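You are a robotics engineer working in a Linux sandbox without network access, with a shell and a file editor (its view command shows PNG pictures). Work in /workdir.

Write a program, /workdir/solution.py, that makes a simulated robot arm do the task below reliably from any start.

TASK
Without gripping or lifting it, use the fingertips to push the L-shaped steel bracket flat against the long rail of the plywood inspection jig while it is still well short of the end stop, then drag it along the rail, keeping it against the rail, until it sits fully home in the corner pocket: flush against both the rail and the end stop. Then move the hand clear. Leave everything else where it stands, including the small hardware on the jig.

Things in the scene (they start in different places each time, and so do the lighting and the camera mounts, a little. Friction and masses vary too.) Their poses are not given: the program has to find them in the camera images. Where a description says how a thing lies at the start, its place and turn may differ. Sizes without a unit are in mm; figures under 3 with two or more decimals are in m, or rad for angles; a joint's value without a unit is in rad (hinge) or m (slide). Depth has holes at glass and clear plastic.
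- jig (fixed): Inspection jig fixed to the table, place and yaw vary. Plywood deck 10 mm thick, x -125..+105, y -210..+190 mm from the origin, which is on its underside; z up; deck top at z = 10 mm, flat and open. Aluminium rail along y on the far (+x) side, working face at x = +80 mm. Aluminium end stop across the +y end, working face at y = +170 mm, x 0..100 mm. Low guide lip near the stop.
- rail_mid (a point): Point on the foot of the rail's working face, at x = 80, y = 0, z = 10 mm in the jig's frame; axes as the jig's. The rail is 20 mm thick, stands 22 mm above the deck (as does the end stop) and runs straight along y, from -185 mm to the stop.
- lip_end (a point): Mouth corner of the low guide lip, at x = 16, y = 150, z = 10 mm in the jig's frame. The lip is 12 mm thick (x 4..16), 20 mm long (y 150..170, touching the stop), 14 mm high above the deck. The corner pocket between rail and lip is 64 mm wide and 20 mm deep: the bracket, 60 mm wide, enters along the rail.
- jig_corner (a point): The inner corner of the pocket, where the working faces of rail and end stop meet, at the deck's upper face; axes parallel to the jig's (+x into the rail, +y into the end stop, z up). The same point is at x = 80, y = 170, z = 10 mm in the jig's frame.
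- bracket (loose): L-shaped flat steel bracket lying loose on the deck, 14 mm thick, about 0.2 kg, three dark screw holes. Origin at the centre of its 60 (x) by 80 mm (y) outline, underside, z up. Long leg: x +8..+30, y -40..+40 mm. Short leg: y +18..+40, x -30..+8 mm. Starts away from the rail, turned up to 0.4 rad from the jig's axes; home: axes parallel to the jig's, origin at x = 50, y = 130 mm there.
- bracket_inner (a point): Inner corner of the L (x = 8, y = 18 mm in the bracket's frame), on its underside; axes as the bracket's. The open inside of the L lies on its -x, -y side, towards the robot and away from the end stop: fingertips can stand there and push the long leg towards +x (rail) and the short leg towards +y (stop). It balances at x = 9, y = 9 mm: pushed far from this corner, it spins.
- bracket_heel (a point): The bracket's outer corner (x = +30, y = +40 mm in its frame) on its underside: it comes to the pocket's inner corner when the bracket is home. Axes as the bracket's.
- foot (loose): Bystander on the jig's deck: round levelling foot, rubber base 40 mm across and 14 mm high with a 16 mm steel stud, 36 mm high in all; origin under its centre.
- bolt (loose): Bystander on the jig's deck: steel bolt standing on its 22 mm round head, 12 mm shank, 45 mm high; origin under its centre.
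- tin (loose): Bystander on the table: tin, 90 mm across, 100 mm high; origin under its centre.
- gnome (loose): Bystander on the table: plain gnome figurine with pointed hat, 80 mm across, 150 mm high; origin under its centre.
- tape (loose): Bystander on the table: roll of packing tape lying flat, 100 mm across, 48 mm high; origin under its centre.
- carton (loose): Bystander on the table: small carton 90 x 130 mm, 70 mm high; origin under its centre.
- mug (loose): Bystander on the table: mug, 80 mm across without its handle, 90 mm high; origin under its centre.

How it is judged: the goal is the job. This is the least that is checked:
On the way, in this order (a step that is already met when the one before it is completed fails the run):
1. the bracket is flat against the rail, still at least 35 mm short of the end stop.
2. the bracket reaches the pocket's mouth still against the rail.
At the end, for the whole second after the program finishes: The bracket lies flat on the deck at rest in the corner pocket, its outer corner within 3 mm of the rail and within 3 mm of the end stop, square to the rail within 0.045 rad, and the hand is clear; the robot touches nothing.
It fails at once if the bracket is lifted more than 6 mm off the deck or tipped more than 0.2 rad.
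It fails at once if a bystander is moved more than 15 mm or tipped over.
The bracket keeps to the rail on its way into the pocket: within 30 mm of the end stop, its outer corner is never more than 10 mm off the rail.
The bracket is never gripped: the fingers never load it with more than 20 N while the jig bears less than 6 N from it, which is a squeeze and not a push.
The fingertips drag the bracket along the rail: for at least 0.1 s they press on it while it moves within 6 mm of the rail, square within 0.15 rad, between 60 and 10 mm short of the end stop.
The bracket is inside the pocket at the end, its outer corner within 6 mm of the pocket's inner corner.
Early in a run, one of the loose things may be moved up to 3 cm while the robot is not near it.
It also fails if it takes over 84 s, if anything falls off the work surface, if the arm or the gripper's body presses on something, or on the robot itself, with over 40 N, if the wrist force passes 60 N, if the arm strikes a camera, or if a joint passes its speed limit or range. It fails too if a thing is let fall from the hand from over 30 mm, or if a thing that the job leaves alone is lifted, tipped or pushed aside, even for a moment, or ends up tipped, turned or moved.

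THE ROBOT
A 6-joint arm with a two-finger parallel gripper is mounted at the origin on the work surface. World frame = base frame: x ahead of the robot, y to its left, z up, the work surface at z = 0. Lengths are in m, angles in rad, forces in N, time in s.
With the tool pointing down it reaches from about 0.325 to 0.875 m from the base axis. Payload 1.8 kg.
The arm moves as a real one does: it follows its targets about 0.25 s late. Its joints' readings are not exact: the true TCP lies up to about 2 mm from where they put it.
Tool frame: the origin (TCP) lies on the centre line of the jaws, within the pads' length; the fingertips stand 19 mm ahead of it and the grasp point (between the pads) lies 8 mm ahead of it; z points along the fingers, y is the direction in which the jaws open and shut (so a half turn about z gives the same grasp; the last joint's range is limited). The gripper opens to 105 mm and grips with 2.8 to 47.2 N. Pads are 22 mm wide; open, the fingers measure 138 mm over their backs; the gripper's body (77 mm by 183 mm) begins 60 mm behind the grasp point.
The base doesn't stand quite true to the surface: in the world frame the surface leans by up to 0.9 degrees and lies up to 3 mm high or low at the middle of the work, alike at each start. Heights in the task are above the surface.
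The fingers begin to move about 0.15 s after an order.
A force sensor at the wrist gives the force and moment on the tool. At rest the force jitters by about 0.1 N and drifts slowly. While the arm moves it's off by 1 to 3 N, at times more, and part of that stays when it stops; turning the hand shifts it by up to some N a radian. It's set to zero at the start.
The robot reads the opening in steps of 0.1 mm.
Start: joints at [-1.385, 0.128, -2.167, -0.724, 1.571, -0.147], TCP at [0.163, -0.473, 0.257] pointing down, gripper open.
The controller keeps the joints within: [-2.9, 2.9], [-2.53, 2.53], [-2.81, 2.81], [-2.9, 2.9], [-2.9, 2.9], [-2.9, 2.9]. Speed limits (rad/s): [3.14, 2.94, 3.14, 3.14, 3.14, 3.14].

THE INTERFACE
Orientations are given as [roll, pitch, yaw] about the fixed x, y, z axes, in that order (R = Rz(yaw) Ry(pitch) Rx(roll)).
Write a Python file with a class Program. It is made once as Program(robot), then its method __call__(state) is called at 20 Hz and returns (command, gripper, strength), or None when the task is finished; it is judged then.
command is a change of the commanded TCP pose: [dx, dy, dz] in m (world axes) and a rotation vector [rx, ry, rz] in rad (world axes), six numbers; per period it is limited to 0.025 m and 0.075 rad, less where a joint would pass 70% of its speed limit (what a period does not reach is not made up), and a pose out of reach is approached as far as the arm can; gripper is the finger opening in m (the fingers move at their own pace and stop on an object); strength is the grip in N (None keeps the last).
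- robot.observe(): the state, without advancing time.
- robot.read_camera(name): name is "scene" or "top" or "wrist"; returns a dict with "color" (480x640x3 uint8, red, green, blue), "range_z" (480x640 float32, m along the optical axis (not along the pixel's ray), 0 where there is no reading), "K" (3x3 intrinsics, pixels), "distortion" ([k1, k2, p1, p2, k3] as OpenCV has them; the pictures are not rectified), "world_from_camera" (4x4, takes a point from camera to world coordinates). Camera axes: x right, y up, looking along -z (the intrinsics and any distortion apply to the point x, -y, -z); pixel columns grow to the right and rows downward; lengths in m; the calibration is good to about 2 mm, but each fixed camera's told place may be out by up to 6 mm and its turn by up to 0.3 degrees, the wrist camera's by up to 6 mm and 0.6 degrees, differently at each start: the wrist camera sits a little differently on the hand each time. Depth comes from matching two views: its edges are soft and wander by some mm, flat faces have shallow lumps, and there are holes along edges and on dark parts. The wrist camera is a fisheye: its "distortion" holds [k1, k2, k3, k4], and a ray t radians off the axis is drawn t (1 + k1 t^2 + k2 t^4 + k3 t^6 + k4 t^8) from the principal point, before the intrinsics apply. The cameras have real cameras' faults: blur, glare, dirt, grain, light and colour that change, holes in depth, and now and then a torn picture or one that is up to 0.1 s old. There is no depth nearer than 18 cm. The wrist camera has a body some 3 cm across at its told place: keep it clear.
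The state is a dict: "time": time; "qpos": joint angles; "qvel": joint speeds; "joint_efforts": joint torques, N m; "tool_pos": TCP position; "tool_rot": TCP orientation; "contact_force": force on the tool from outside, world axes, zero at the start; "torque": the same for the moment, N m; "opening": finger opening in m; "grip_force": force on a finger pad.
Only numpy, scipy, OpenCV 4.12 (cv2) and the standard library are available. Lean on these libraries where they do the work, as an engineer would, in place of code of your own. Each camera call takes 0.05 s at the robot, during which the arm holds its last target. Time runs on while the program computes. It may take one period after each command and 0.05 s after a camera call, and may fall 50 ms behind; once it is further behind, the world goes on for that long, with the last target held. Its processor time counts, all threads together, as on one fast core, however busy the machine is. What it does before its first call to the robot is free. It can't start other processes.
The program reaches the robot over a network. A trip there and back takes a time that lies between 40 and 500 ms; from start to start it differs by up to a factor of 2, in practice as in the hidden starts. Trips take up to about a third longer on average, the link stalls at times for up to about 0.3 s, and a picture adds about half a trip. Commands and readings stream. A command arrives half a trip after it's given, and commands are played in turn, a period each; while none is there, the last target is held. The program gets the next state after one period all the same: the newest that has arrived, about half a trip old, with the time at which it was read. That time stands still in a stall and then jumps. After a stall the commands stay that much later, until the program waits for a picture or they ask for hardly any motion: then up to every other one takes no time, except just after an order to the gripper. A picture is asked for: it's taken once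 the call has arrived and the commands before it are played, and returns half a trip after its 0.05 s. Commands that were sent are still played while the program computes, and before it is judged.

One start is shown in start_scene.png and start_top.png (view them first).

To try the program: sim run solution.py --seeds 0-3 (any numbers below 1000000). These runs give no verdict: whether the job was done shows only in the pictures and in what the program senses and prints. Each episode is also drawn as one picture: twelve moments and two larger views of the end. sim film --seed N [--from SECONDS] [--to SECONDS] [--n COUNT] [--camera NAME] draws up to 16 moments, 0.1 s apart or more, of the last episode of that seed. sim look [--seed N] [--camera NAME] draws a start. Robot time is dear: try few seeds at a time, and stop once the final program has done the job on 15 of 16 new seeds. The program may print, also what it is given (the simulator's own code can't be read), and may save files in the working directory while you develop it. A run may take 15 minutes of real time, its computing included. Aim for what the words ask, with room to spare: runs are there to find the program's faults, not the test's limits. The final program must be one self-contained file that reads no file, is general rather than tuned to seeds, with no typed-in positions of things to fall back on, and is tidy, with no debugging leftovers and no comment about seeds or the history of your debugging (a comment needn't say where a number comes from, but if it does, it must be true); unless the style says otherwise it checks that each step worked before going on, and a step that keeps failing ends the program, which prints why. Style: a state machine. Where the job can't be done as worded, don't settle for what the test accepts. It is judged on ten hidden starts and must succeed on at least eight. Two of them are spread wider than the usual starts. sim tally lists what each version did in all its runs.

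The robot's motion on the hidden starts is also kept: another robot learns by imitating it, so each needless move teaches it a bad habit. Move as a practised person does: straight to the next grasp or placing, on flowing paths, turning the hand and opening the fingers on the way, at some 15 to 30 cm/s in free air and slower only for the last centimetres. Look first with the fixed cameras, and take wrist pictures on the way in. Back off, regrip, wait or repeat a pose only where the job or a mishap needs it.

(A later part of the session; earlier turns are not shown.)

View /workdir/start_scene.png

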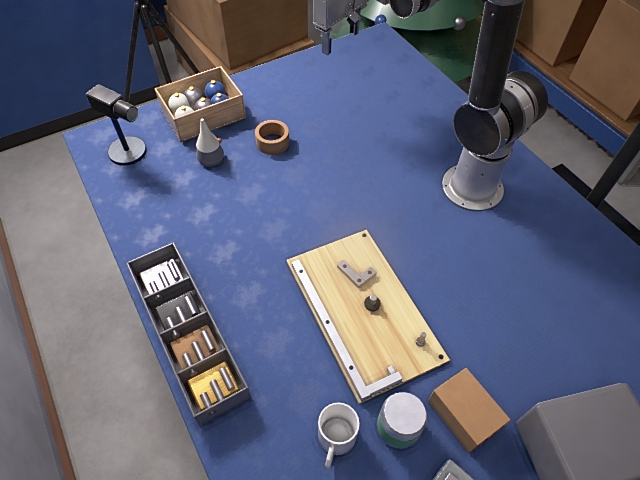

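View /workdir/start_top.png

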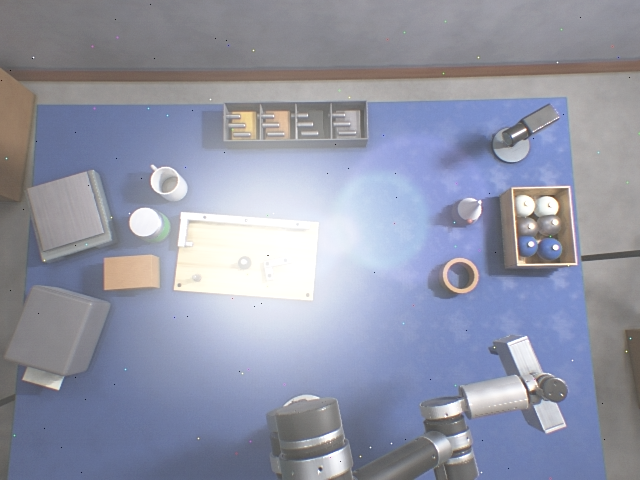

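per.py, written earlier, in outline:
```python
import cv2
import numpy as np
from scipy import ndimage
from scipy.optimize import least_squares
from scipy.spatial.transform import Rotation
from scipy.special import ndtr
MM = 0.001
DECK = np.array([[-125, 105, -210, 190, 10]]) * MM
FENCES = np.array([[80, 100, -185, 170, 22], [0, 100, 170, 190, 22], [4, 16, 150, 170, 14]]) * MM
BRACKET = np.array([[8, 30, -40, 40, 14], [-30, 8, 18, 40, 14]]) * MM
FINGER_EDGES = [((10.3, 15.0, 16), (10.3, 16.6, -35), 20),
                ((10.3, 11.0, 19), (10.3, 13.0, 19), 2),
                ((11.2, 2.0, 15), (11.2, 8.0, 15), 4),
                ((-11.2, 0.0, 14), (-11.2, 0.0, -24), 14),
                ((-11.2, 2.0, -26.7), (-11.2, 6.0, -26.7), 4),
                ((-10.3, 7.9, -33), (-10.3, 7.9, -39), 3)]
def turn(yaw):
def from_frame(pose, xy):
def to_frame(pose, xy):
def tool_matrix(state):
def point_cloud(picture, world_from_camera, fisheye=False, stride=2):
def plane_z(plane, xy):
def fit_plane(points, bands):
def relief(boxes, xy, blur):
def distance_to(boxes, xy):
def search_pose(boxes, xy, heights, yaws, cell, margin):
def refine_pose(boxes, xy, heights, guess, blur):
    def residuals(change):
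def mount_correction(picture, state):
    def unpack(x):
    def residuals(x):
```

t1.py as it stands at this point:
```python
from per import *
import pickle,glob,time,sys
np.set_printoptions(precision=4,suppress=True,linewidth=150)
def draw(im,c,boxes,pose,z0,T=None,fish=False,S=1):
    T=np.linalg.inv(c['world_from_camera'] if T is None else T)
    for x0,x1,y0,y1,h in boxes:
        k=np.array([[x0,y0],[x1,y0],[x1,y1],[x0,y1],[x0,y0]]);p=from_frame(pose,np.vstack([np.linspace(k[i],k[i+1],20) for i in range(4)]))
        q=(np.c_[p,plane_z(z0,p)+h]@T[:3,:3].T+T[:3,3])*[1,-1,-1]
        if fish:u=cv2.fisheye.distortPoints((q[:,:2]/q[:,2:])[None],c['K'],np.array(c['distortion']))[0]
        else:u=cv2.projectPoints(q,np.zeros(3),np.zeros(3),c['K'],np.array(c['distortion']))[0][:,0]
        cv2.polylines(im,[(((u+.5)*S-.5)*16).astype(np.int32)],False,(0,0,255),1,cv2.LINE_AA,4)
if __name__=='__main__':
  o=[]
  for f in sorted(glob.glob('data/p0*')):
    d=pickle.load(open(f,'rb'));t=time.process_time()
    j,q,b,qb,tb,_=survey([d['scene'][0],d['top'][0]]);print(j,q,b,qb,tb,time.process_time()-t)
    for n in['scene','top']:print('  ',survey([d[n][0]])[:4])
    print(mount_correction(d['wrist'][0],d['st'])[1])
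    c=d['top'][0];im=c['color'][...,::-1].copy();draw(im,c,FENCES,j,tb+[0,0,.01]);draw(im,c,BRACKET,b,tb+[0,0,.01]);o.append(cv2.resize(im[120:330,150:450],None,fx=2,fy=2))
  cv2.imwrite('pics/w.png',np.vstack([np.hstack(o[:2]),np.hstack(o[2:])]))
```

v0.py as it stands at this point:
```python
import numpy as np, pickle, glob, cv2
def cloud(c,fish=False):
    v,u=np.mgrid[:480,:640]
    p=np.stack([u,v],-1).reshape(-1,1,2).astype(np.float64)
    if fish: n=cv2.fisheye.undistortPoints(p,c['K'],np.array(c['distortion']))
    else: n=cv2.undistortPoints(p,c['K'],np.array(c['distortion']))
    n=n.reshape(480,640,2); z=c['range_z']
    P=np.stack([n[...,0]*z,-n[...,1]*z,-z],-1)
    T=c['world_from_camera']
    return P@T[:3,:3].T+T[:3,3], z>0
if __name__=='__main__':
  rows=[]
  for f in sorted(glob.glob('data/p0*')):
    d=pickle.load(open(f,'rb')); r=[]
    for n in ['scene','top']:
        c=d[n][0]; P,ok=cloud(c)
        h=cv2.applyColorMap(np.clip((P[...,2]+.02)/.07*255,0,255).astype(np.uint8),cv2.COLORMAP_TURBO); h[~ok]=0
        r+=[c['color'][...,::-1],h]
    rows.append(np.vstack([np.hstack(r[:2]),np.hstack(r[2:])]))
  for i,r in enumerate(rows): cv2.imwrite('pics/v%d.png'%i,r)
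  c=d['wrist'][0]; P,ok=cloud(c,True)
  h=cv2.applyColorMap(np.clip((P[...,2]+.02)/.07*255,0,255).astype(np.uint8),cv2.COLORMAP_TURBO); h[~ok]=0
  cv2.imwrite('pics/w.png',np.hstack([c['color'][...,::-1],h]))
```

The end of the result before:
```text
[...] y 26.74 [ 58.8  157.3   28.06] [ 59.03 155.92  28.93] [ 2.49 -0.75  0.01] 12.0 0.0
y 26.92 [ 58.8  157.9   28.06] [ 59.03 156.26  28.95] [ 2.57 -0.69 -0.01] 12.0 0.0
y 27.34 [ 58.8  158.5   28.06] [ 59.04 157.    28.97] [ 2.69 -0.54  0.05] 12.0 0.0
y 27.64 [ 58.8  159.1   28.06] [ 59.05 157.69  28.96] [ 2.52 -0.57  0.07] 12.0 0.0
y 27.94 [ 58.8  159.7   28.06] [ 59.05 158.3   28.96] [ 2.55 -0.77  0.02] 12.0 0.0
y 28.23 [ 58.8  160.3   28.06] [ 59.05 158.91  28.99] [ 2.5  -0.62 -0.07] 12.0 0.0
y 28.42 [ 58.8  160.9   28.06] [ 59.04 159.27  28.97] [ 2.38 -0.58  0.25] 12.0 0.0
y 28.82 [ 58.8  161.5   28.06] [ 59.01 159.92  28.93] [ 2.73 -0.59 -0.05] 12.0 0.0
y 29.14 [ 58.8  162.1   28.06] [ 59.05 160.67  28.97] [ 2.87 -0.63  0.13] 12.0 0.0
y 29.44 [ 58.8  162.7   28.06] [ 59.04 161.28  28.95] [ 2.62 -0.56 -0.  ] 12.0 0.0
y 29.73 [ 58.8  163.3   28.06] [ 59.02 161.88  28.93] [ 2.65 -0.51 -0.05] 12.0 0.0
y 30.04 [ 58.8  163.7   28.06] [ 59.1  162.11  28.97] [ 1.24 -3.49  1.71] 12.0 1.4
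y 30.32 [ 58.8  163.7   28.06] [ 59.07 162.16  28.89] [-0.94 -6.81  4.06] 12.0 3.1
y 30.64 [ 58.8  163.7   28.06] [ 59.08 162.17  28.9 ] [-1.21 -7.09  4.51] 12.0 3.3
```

```bash
cd /workdir; cat > t3.py <<'E'
from per import *
import pickle,glob
np.set_printoptions(precision=1,suppress=True,linewidth=190)
log,pics,j=pickle.load(open('data/p1_5721.pkl','rb'))
q0=None
for i,(t,st,p) in enumerate(log):
    if (st['time']>20.3 and i%2==0) or (12.4<st['time']<16.6 and i%3==0):
        if q0 is None:q0=st['qpos'];e0=st['joint_efforts']
        J=lambda p:np.r_[to_frame(j,p[:2]),p[2]]*1000;F=st['contact_force']
        print('%.2f'%st['time'],J(p),J(st['tool_pos']),np.r_[F[:2]@turn(j[2]),F[2]],'%.1f'%(st['opening']*1000),(st['qpos']-q0)*1000,st['joint_efforts'][:4])
E
python3 t3.py; cat > t4.py <<'E'
from t1 import *
from v0 import cloud
rows=[]
for f in sorted(glob.glob('data/w1*')):
    p=pickle.load(open(f,'rb'));cor,_=mount_correction(*p['w0']);j,q,b,qb,tb,_=survey([p['scene'][0],p['top'][0]]);r=[]
    for k in['w1','w2','w3']:
        c=dict(p[k][0]);c['world_from_camera']=c['world_from_camera']@cor;P,ok=cloud(c,True)
        Q=P[ok];Q=Q[distance_to(DECK,to_frame(j,Q[:,:2]))==0];dk=fit_plane(Q,[.008,.004,.002,.002]);print(k,dk*1000,plane_z(dk,j[:2])*1000)
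        h=cv2.applyColorMap(np.clip((P[...,2]-plane_z(dk,P[...,:2])+.012)/.045*255,0,255).astype(np.uint8),cv2.COLORMAP_TURBO); h[~ok]=0
        r.append(np.vstack([c['color'][...,::-1],h]))
    rows.append(np.hstack(r))
cv2.imwrite('pics/w.png',np.vstack(rows))
E
python3 t4.py
```

View /workdir/pics/w.png

```text
12.49 [ 45.  120.   19.8] [ 45.5 119.7  22.4] [-5.5 -2.7  7.1] 0.5 [0. 0. 0. 0. 0. 0.] [ 11.6 -13.6  16.6  -6. ]
12.66 [ 45.  120.   19.8] [ 45.5 119.7  22.4] [-11.6  -4.7  13.9] 0.5 [ 0.   0.3 -0.1 -0.7 -0.   0. ] [ 11.6 -11.1  16.9  -6.1]
12.81 [ 45.  120.   19.8] [ 45.6 119.7  22.3] [-17.   -6.6  19.8] 0.5 [ 0.   0.5 -0.2 -1.4 -0.1 -0. ] [11.6 -9.1 17.2 -6.2]
12.95 [ 45.  120.   19.8] [ 45.6 119.7  22.3] [-18.7  -7.4  21.5] 0.5 [ 0.   0.6 -0.2 -1.5 -0.1 -0. ] [11.6 -8.4 17.3 -6.2]
13.10 [ 45.  120.   19.8] [ 45.6 119.7  22.4] [-19.4  -7.5  22.2] 0.5 [ 0.   0.5 -0.2 -1.6 -0.   0. ] [11.6 -8.2 17.3 -6.3]
13.26 [ 45.  120.   21.7] [ 45.6 119.7  22.3] [-19.5  -7.5  22.2] 0.5 [ 0.1  0.6 -0.2 -1.6 -0.1 -0. ] [11.6 -8.2 17.4 -6.2]
13.42 [ 45.  120.   24.9] [ 45.8 119.7  22.4] [-8.9 -5.6 11.3] 1.0 [ 0.   0.8 -0.  -2.4 -0.2  0. ] [11.6 -9.  17.4 -5.9]
13.57 [ 45.  120.   25.8] [ 46.3 119.9  22.6] [-0.  -0.2  0.7] 6.5 [-0.   1.3  0.8 -3.7  0.1 -0.4] [ 11.6 -14.5  15.5  -4.9]
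13.70 [ 45.  120.   25.8] [ 46.3 119.9  22.6] [ 0.4 -0.7  0.7] 11.6 [ 0.   1.3  0.8 -3.6 -0.  -0.4] [ 11.6 -29.9  13.9  -2.4]
13.86 [ 45.  120.   25.8] [ 46.1 119.8  22.5] [3.  0.2 2.8] 12.0 [-0.   1.   1.  -1.9  0.  -0.4] [ 11.6 -52.4  10.4   0.7]
14.01 [ 45.  120.   25.8] [ 45.6 119.7  23.9] [-0.5 -1.  -0. ] 12.0 [ 0.  -3.9  0.7  6.3  0.  -0.4] [ 11.6 -50.2   7.3  -0.7]
14.16 [ 45.2 120.   25.8] [ 46.4 119.9  26.6] [ 0.1 -0.5  0.4] 12.0 [ 0.  -8.4  0.7  8.   0.  -0.4] [ 11.6 -48.2   4.4  -0.6]
14.31 [ 45.8 120.   25.8] [ 46.6 120.   27.4] [-0.1 -0.4 -0.2] 12.0 [ -0.  -10.    0.8   8.9   0.   -0.4] [ 11.6 -49.3   1.5  -0.7]
14.47 [ 46.4 120.   25.8] [ 46.6 120.   27.6] [-0.3 -0.5  0. ] 12.0 [ -0.  -10.3   0.7   9.3   0.   -0.4] [ 11.6 -49.7  -1.4  -0.7]
14.62 [ 47.  120.   25.8] [ 45.9 119.8  27. ] [-0.4 -0.4  0.1] 12.0 [ -0.  -10.4  -0.9   9.3   0.   -0.4] [ 11.1 -48.9   1.   -0.2]
14.74 [ 47.6 120.   25.8] [ 45.5 119.6  26.6] [-0.2 -0.5  0.1] 12.0 [ -0.  -10.5  -1.   11.4   0.   -0.4] [ 10.4 -47.2   3.1  -0.7]
14.92 [ 48.2 120.   25.8] [ 45.2 119.6  26.4] [-0.5 -0.6 -0.1] 12.0 [  0.  -10.5  -0.9  12.7   0.   -0.4] [  9.1 -43.6   8.2  -0.7]
15.05 [ 48.8 120.   25.8] [ 45.  119.4  26.2] [-0.3 -0.5  0. ] 12.0 [ -0.  -10.5  -1.   13.8  -0.   -0.4] [  7.8 -39.8  13.7  -0.7]
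15.22 [ 49.4 120.   25.8] [ 45.4 119.6  26.3] [-0.3 -0.2 -0.3] 12.0 [ -0.  -10.5   0.5  15.6   0.1  -0.4] [  5.8 -33.8  17.7  -0.7]
15.36 [ 50.  120.   25.8] [ 47.5 120.3  27.8] [-0.5 -0.2  0.3] 12.0 [  0.  -10.5   5.4  16.5   0.1  -1.2] [  3.7 -27.6  17.1  -0.7]
15.51 [ 50.6 120.   25.8] [ 48.6 120.7  28.6] [-0.6 -0.3  0.3] 12.0 [  0.  -10.5   8.6  18.    0.   -1.7] [  1.2 -19.9  17.3  -0.7]
15.67 [ 51.2 120.   25.8] [ 49.6 121.   29.2] [-0.2 -0.3  0.4] 12.0 [  0.  -10.4  11.4  19.4   0.   -2. ] [ -1.9 -12.6  17.2  -0.6]
15.81 [ 51.8 120.   25.8] [ 49.7 121.   27.8] [-0.5 -0.3  0.2] 12.0 [-0.  -7.7 13.5 20.9  0.  -2.3] [ -4.9 -16.6  17.3  -0.7]
15.96 [ 52.4 120.   25.8] [ 49.9 121.1  26.8] [-0.2 -0.4  0.3] 12.0 [ 0.  -5.5 15.5 22.2 -0.  -2.6] [ -8.4 -16.9  17.3  -0.7]
16.11 [ 53.  120.   25.8] [ 50.5 121.3  26.8] [-0.7 -0.6  0.2] 12.0 [-0.  -4.8 17.7 23.6  0.1 -2.9] [-12.3 -16.2  17.3  -0.6]
16.26 [ 53.6 120.   25.8] [ 51.3 120.8  26.8] [-0.3 -0.6 -0.1] 12.0 [-1.1 -4.1 19.7 25.  -0.  -3.1] [-11.1 -16.2  17.3  -0.6]
16.42 [ 54.2 120.   25.8] [ 52.4 119.7  26.7] [-0.3 -0.6  0.2] 12.0 [-3.1 -3.4 21.9 26.5  0.  -3.5] [-10.7 -16.3  17.4  -0.7]
16.56 [ 54.8 120.   25.8] [ 53.  119.5  26.7] [-0.2 -0.7  0.1] 12.0 [-3.8 -2.7 23.8 27.8  0.1 -3.8] [-10.9 -16.3  17.4  -0.7]
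20.36 [ 65.4 120.   25.8] [ 65.4 119.6  26.6] [-8.5 -2.   6.1] 6.1 [-9.  10.5 66.8 58.6 -1.  -9.1] [-12.2 -14.9  19.5  -0.9]
20.46 [ 65.1 120.   25.8] [ 65.4 119.6  26.6] [-8.5 -2.   6. ] 6.1 [-9.1 10.6 66.8 58.5 -0.9 -9.1] [-12.2 -14.9  19.4  -0.9]
20.55 [ 64.7 120.   25.8] [ 65.4 119.6  26.6] [-8.5 -2.1  6. ] 6.1 [-9.1 10.6 66.8 58.6 -1.  -9.1] [-12.1 -15.1  19.3  -1. ]
20.66 [ 64.3 120.   25.8] [ 65.4 119.6  26.6] [-8.4 -2.   6. ] 6.1 [-9.1 10.6 66.8 58.6 -1.  -9.1] [-12.  -15.5  18.6  -1.1]
20.75 [ 63.8 120.   25.8] [ 65.4 119.6  26.6] [-8.5 -2.   6. ] 6.1 [-9.1 10.6 66.8 58.5 -1.  -9.1] [-11.8 -16.3  17.6  -1.3]
20.85 [ 63.3 120.   25.8] [ 65.4 119.5  26.6] [-8.4 -2.   6. ] 6.1 [-9.1 10.6 66.8 58.5 -1.  -9.1] [-11.5 -17.3  16.2  -1.6]
20.96 [ 62.8 120.   25.8] [ 65.3 119.6  26.6] [-8.4 -2.1  6.1] 6.1 [-9.1 10.6 66.8 58.6 -0.9 -9.2] [-11.1 -18.7  14.2  -2. ]
21.06 [ 62.3 120.   25.8] [ 65.4 119.5  26.7] [-8.4 -2.   6. ] 6.1 [-9.1 10.5 66.8 58.5 -1.  -9.1] [-10.7 -20.2  12.   -2.5]
21.17 [ 61.9 120.   25.8] [ 65.4 119.6  26.6] [-8.4 -2.1  6.1] 6.1 [-9.1 10.6 66.8 58.6 -1.  -9.1] [-10.2 -22.    9.5  -3.1]
21.26 [ 61.5 120.   25.8] [ 65.4 119.6  26.6] [-8.4 -2.   6.1] 6.1 [-9.1 10.6 66.8 58.6 -0.9 -9.1] [ -9.8 -23.5   7.2  -3.6]
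21.37 [ 61.2 120.   25.8] [ 65.4 119.6  26.6] [-8.5 -2.   6. ] 6.1 [-9.1 10.6 66.8 58.5 -1.  -9.1] [ -9.3 -25.3   4.5  -4.2]
21.45 [ 60.9 120.   25.8] [ 65.4 119.6  26.6] [-8.5 -2.1  6.1] 6.1 [-9.1 10.5 66.8 58.5 -1.  -9.1] [ -9.  -26.7   2.5  -4.7]
21.57 [ 60.8 120.   25.8] [ 65.3 119.5  26.6] [-8.6 -1.5  8.9] 6.4 [-9.1 10.5 66.5 58.4 -0.9 -9.2] [ -8.5 -28.4   1.6  -5.2]
21.64 [ 60.8 120.   25.8] [ 64.8 119.5  26.2] [-8.4  1.2  8.7] 7.2 [-9.  10.4 65.5 58.4 -0.7 -9.2] [ -8.3 -29.3   1.3  -5.6]
21.76 [ 60.8 120.   25.8] [ 64.1 119.3  25.7] [-8.2  2.3  8.4] 8.5 [-9.  10.5 64.1 58.5 -0.6 -9.2] [ -7.9 -30.6   1.2  -6.1]
21.87 [ 60.8 120.   25.8] [ 63.8 119.2  25.5] [-8.1  2.5  7.3] 9.2 [-9.  10.5 63.  57.6 -0.5 -9.2] [ -7.7 -31.4   1.5  -5.7]
21.96 [ 60.8 120.   25.8] [ 63.6 119.2  25.5] [-8.2  3.2  7.8] 9.5 [-9.  10.5 62.4 56.7 -0.4 -9.2] [ -7.6 -31.7   1.3  -5.6]
22.04 [ 60.8 120.   25.8] [ 63.6 119.2  25.5] [-8.2  3.4  7.8] 9.5 [-8.9 10.5 62.2 56.4 -0.4 -9.3] [ -7.6 -31.9   1.2  -5.6]
22.17 [ 60.8 120.2  25.8] [ 63.6 119.2  25.5] [-8.2  3.5  8. ] 9.6 [-9.  10.5 62.  56.2 -0.4 -9.2] [ -7.6 -32.    1.1  -5.6]
22.27 [ 60.8 121.8  25.8] [ 63.6 119.2  25.5] [-8.2  3.7  8.1] 9.6 [-9.  10.5 62.  56.1 -0.4 -9.2] [ -7.6 -32.    1.1  -5.5]
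22.37 [ 60.8 124.7  25.8] [ 63.6 119.2  25.5] [-8.2  3.7  8.1] 9.6 [-9.  10.5 61.9 56.1 -0.4 -9.2] [ -7.6 -32.    1.1  -5.5]
22.46 [ 60.8 128.5  25.8] [ 63.6 119.2  25.5] [-8.2  3.7  8.2] 9.6 [-9.  10.5 62.  56.  -0.4 -9.2] [ -7.4 -31.9   1.2  -5.5]
22.56 [ 60.8 132.8  25.8] [ 63.6 119.2  25.5] [-8.2  3.7  8.1] 9.6 [-9.  10.5 61.9 56.1 -0.4 -9.2] [ -5.5 -31.    2.3  -5.3]
22.67 [ 60.8 137.2  25.8] [ 63.6 119.2  25.5] [-8.2  3.8  8.1] 9.6 [-9.  10.5 61.9 56.  -0.4 -9.2] [  0.  -28.2   5.9  -4.6]
22.77 [ 60.8 141.5  25.8] [ 63.6 119.2  25.5] [-8.3  4.4  8. ] 9.6 [-8.9 10.5 62.  56.  -0.3 -7.1] [  8.3 -24.   11.8  -3.4]
22.87 [ 60.8 145.3  25.8] [ 63.2 119.6  25.3] [-8.5 -5.8  6.8] 10.3 [-7.9 10.6 61.8 56.2 -1.4 -1.7] [ 13.7 -18.3  19.8  -1.7]
22.97 [ 60.8 148.2  25.8] [ 62.6 120.9  25. ] [-8.5 -8.8  1.3] 11.5 [-5.5 10.9 63.4 59.9 -2.5  3.7] [ 16.7 -14.5  23.   -2.2]
23.07 [ 60.8 149.8  25.8] [ 62.6 124.3  24.6] [-8.4 -8.2  0.7] 11.9 [-0.6 13.  69.5 65.  -2.5  9.3] [ 16.  -17.8  22.9  -2.3]
23.14 [ 60.8 150.   25.8] [ 62.5 127.5  24.4] [-7.5 -8.2  1.2] 11.9 [ 3.8 15.  74.6 68.4 -2.4 13.7] [ 15.2 -18.8  22.6  -2.2]
23.27 [ 60.8 150.   25.8] [ 62.6 132.6  24.4] [-7.3 -9.4  0.4] 11.9 [11.  17.8 83.  73.7 -2.6 20.5] [ 14.3 -19.1  22.2  -2.1]
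23.37 [ 60.8 150.   25.8] [ 62.6 136.1  24.4] [-5.9 -3.9  0.3] 11.9 [15.8 19.7 88.5 77.2 -2.2 24.9] [ 13.8 -19.3  22.   -2.1]
23.47 [ 60.8 150.1  25.8] [ 62.7 138.5  24.4] [-6.7 -6.6 -0. ] 11.9 [19.2 21.  92.5 79.8 -2.4 28.1] [ 13.5 -19.5  21.8  -2.1]
23.57 [ 60.8 150.3  25.8] [ 62.7 139.8  24.5] [-6.4 -7.7 -0.5] 11.9 [21.  21.6 94.7 81.2 -2.5 29.7] [ 13.5 -19.5  21.7  -2.1]
23.65 [ 60.8 150.5  25.8] [ 62.7 140.3  24.4] [-6.1 -7.2 -0. ] 11.9 [21.6 21.9 95.5 81.8 -2.4 30.5] [ 13.7 -19.3  21.8  -2.2]
23.77 [ 60.8 150.7  25.8] [ 62.7 140.5  24.4] [-6.6 -7.2  0.3] 11.9 [22.  22.  96.  82.2 -2.4 30.8] [ 14.2 -19.2  22.   -2.2]
23.86 [ 60.8 150.9  25.8] [ 62.7 140.5  24.5] [-7.4 -7.8  0.9] 11.9 [22.  22.  96.1 82.4 -2.4 30.8] [ 14.6 -18.8  22.2  -2.2]
23.97 [ 60.8 151.1  25.8] [ 62.8 140.5  24.5] [-8.2 -7.9  1.2] 11.9 [21.9 22.  96.2 82.8 -2.4 31.6] [ 15.2 -18.5  22.4  -2.2]
24.07 [ 60.8 151.3  25.8] [ 62.8 140.6  24.5] [-8.5 -8.1  1.4] 11.9 [22.  22.  96.4 83.1 -2.4 31.8] [ 15.7 -18.2  22.6  -2.3]
24.16 [ 60.8 151.5  25.8] [ 62.8 140.5  24.4] [-8.5 -8.1  1.3] 11.8 [22.  22.  96.6 83.4 -2.4 32. ] [ 16.2 -17.9  22.7  -2.3]
24.24 [ 60.8 151.7  25.8] [ 62.8 140.6  24.4] [-8.4 -8.2  1.1] 11.8 [22.  22.1 96.8 83.7 -2.5 32.3] [ 16.7 -17.6  22.8  -2.4]
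24.37 [ 60.8 151.9  25.8] [ 62.9 140.5  24.4] [-8.4 -8.5  0.7] 11.6 [21.9 22.1 97.1 84.1 -2.5 32.6] [ 17.4 -17.1  23.   -2.4]
24.43 [ 60.8 152.   25.8] [ 62.9 140.6  24.4] [-8.5 -8.7  0.5] 11.6 [22.  22.1 97.2 84.4 -2.5 32.8] [ 17.8 -16.9  23.1  -2.5]
24.57 [ 60.8 152.   25.8] [ 62.8 141.3  24.6] [-6.2 -6.6 -1.4] 11.9 [23.  22.1 97.9 84.7 -2.4 33. ] [ 13.9 -16.5  22.6  -2.4]
24.66 [ 60.8 152.   25.8] [ 62.7 142.1  24.8] [-6.  -6.1 -1.4] 11.9 [24.1 22.1 98.5 84.7 -2.3 33. ] [ 13.3 -16.1  22.3  -2.3]
24.76 [ 60.8 152.   25.8] [ 62.8 142.4  24.9] [-8.  -7.9  1.8] 11.9 [24.6 22.2 98.9 84.6 -2.5 33.6] [ 13.8 -18.1  22.3  -2.2]
24.87 [ 60.8 152.   25.8] [ 63.  142.5  24.9] [-8.4 -8.4  3.3] 11.5 [24.7 22.6 99.5 84.6 -2.5 33.9] [ 14.4 -17.9  21.9  -2.2]
24.96 [ 60.8 152.   25.8] [ 63.  142.5  24.9] [-8.4 -8.6  3.2] 11.5 [24.6 22.6 99.6 84.6 -2.5 33.9] [ 14.4 -17.7  22.   -2.1]
25.06 [ 60.8 152.   25.8] [ 63.  142.5  24.9] [-8.4 -8.7  3.2] 11.5 [24.6 22.6 99.6 84.6 -2.5 33.9] [ 14.5 -17.7  22.   -2.1]
25.06 [ 60.8 152.   25.8] [ 63.  142.5  24.9] [-8.4 -8.7  3.2] 11.5 [24.6 22.6 99.6 84.6 -2.5 33.9] [ 14.5 -17.7  22.   -2.1]
25.24 [ 60.8 151.7  25.8] [ 63.  142.5  24.8] [-8.3 -8.7  3.2] 11.5 [24.7 22.7 99.6 84.5 -2.5 33.9] [ 14.5 -17.7  22.   -2.1]
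25.33 [ 60.8 149.8  25.8] [ 63.  142.5  24.8] [-8.3 -8.7  3.3] 11.5 [24.6 22.7 99.6 84.6 -2.5 33.9] [ 14.5 -17.7  22.   -2.1]
25.47 [ 60.8 147.   25.8] [ 63.  142.5  24.9] [-8.5 -8.7  3.2] 11.5 [24.6 22.7 99.7 84.6 -2.5 33.9] [ 14.5 -17.7  22.   -2.1]
25.56 [ 60.8 144.2  25.8] [ 63.  142.5  24.8] [-8.4 -8.8  3.2] 11.5 [24.6 22.7 99.6 84.6 -2.5 33.9] [ 14.4 -17.8  22.   -2.1]
25.66 [ 60.8 142.3  25.8] [ 63.  142.5  24.9] [-8.4 -8.7  3.3] 11.5 [24.6 22.6 99.6 84.6 -2.5 33.8] [ 12.7 -18.7  20.8  -2.3]
25.77 [ 60.8 142.   25.8] [ 63.  142.5  24.9] [-8.4 -8.7  3.1] 11.5 [24.6 22.6 99.6 84.6 -2.5 33.9] [  7.4 -21.8  16.9  -3.1]
w1 [-5.8445 -8.0876  8.5909] 4.84607927418373
w2 [-5.4705 -8.4846  8.3738] 4.823306914397835
w3 [-7.077  -8.8109  8.9859] 4.500137755006676
w1 [ -5.3289 -10.0831  11.6833] 9.31930496241956
w2 [ -4.8877 -10.951   10.8242] 8.78663497248199
w3 [-6.1131 -9.7423 10.9698] 8.11793258649957
```

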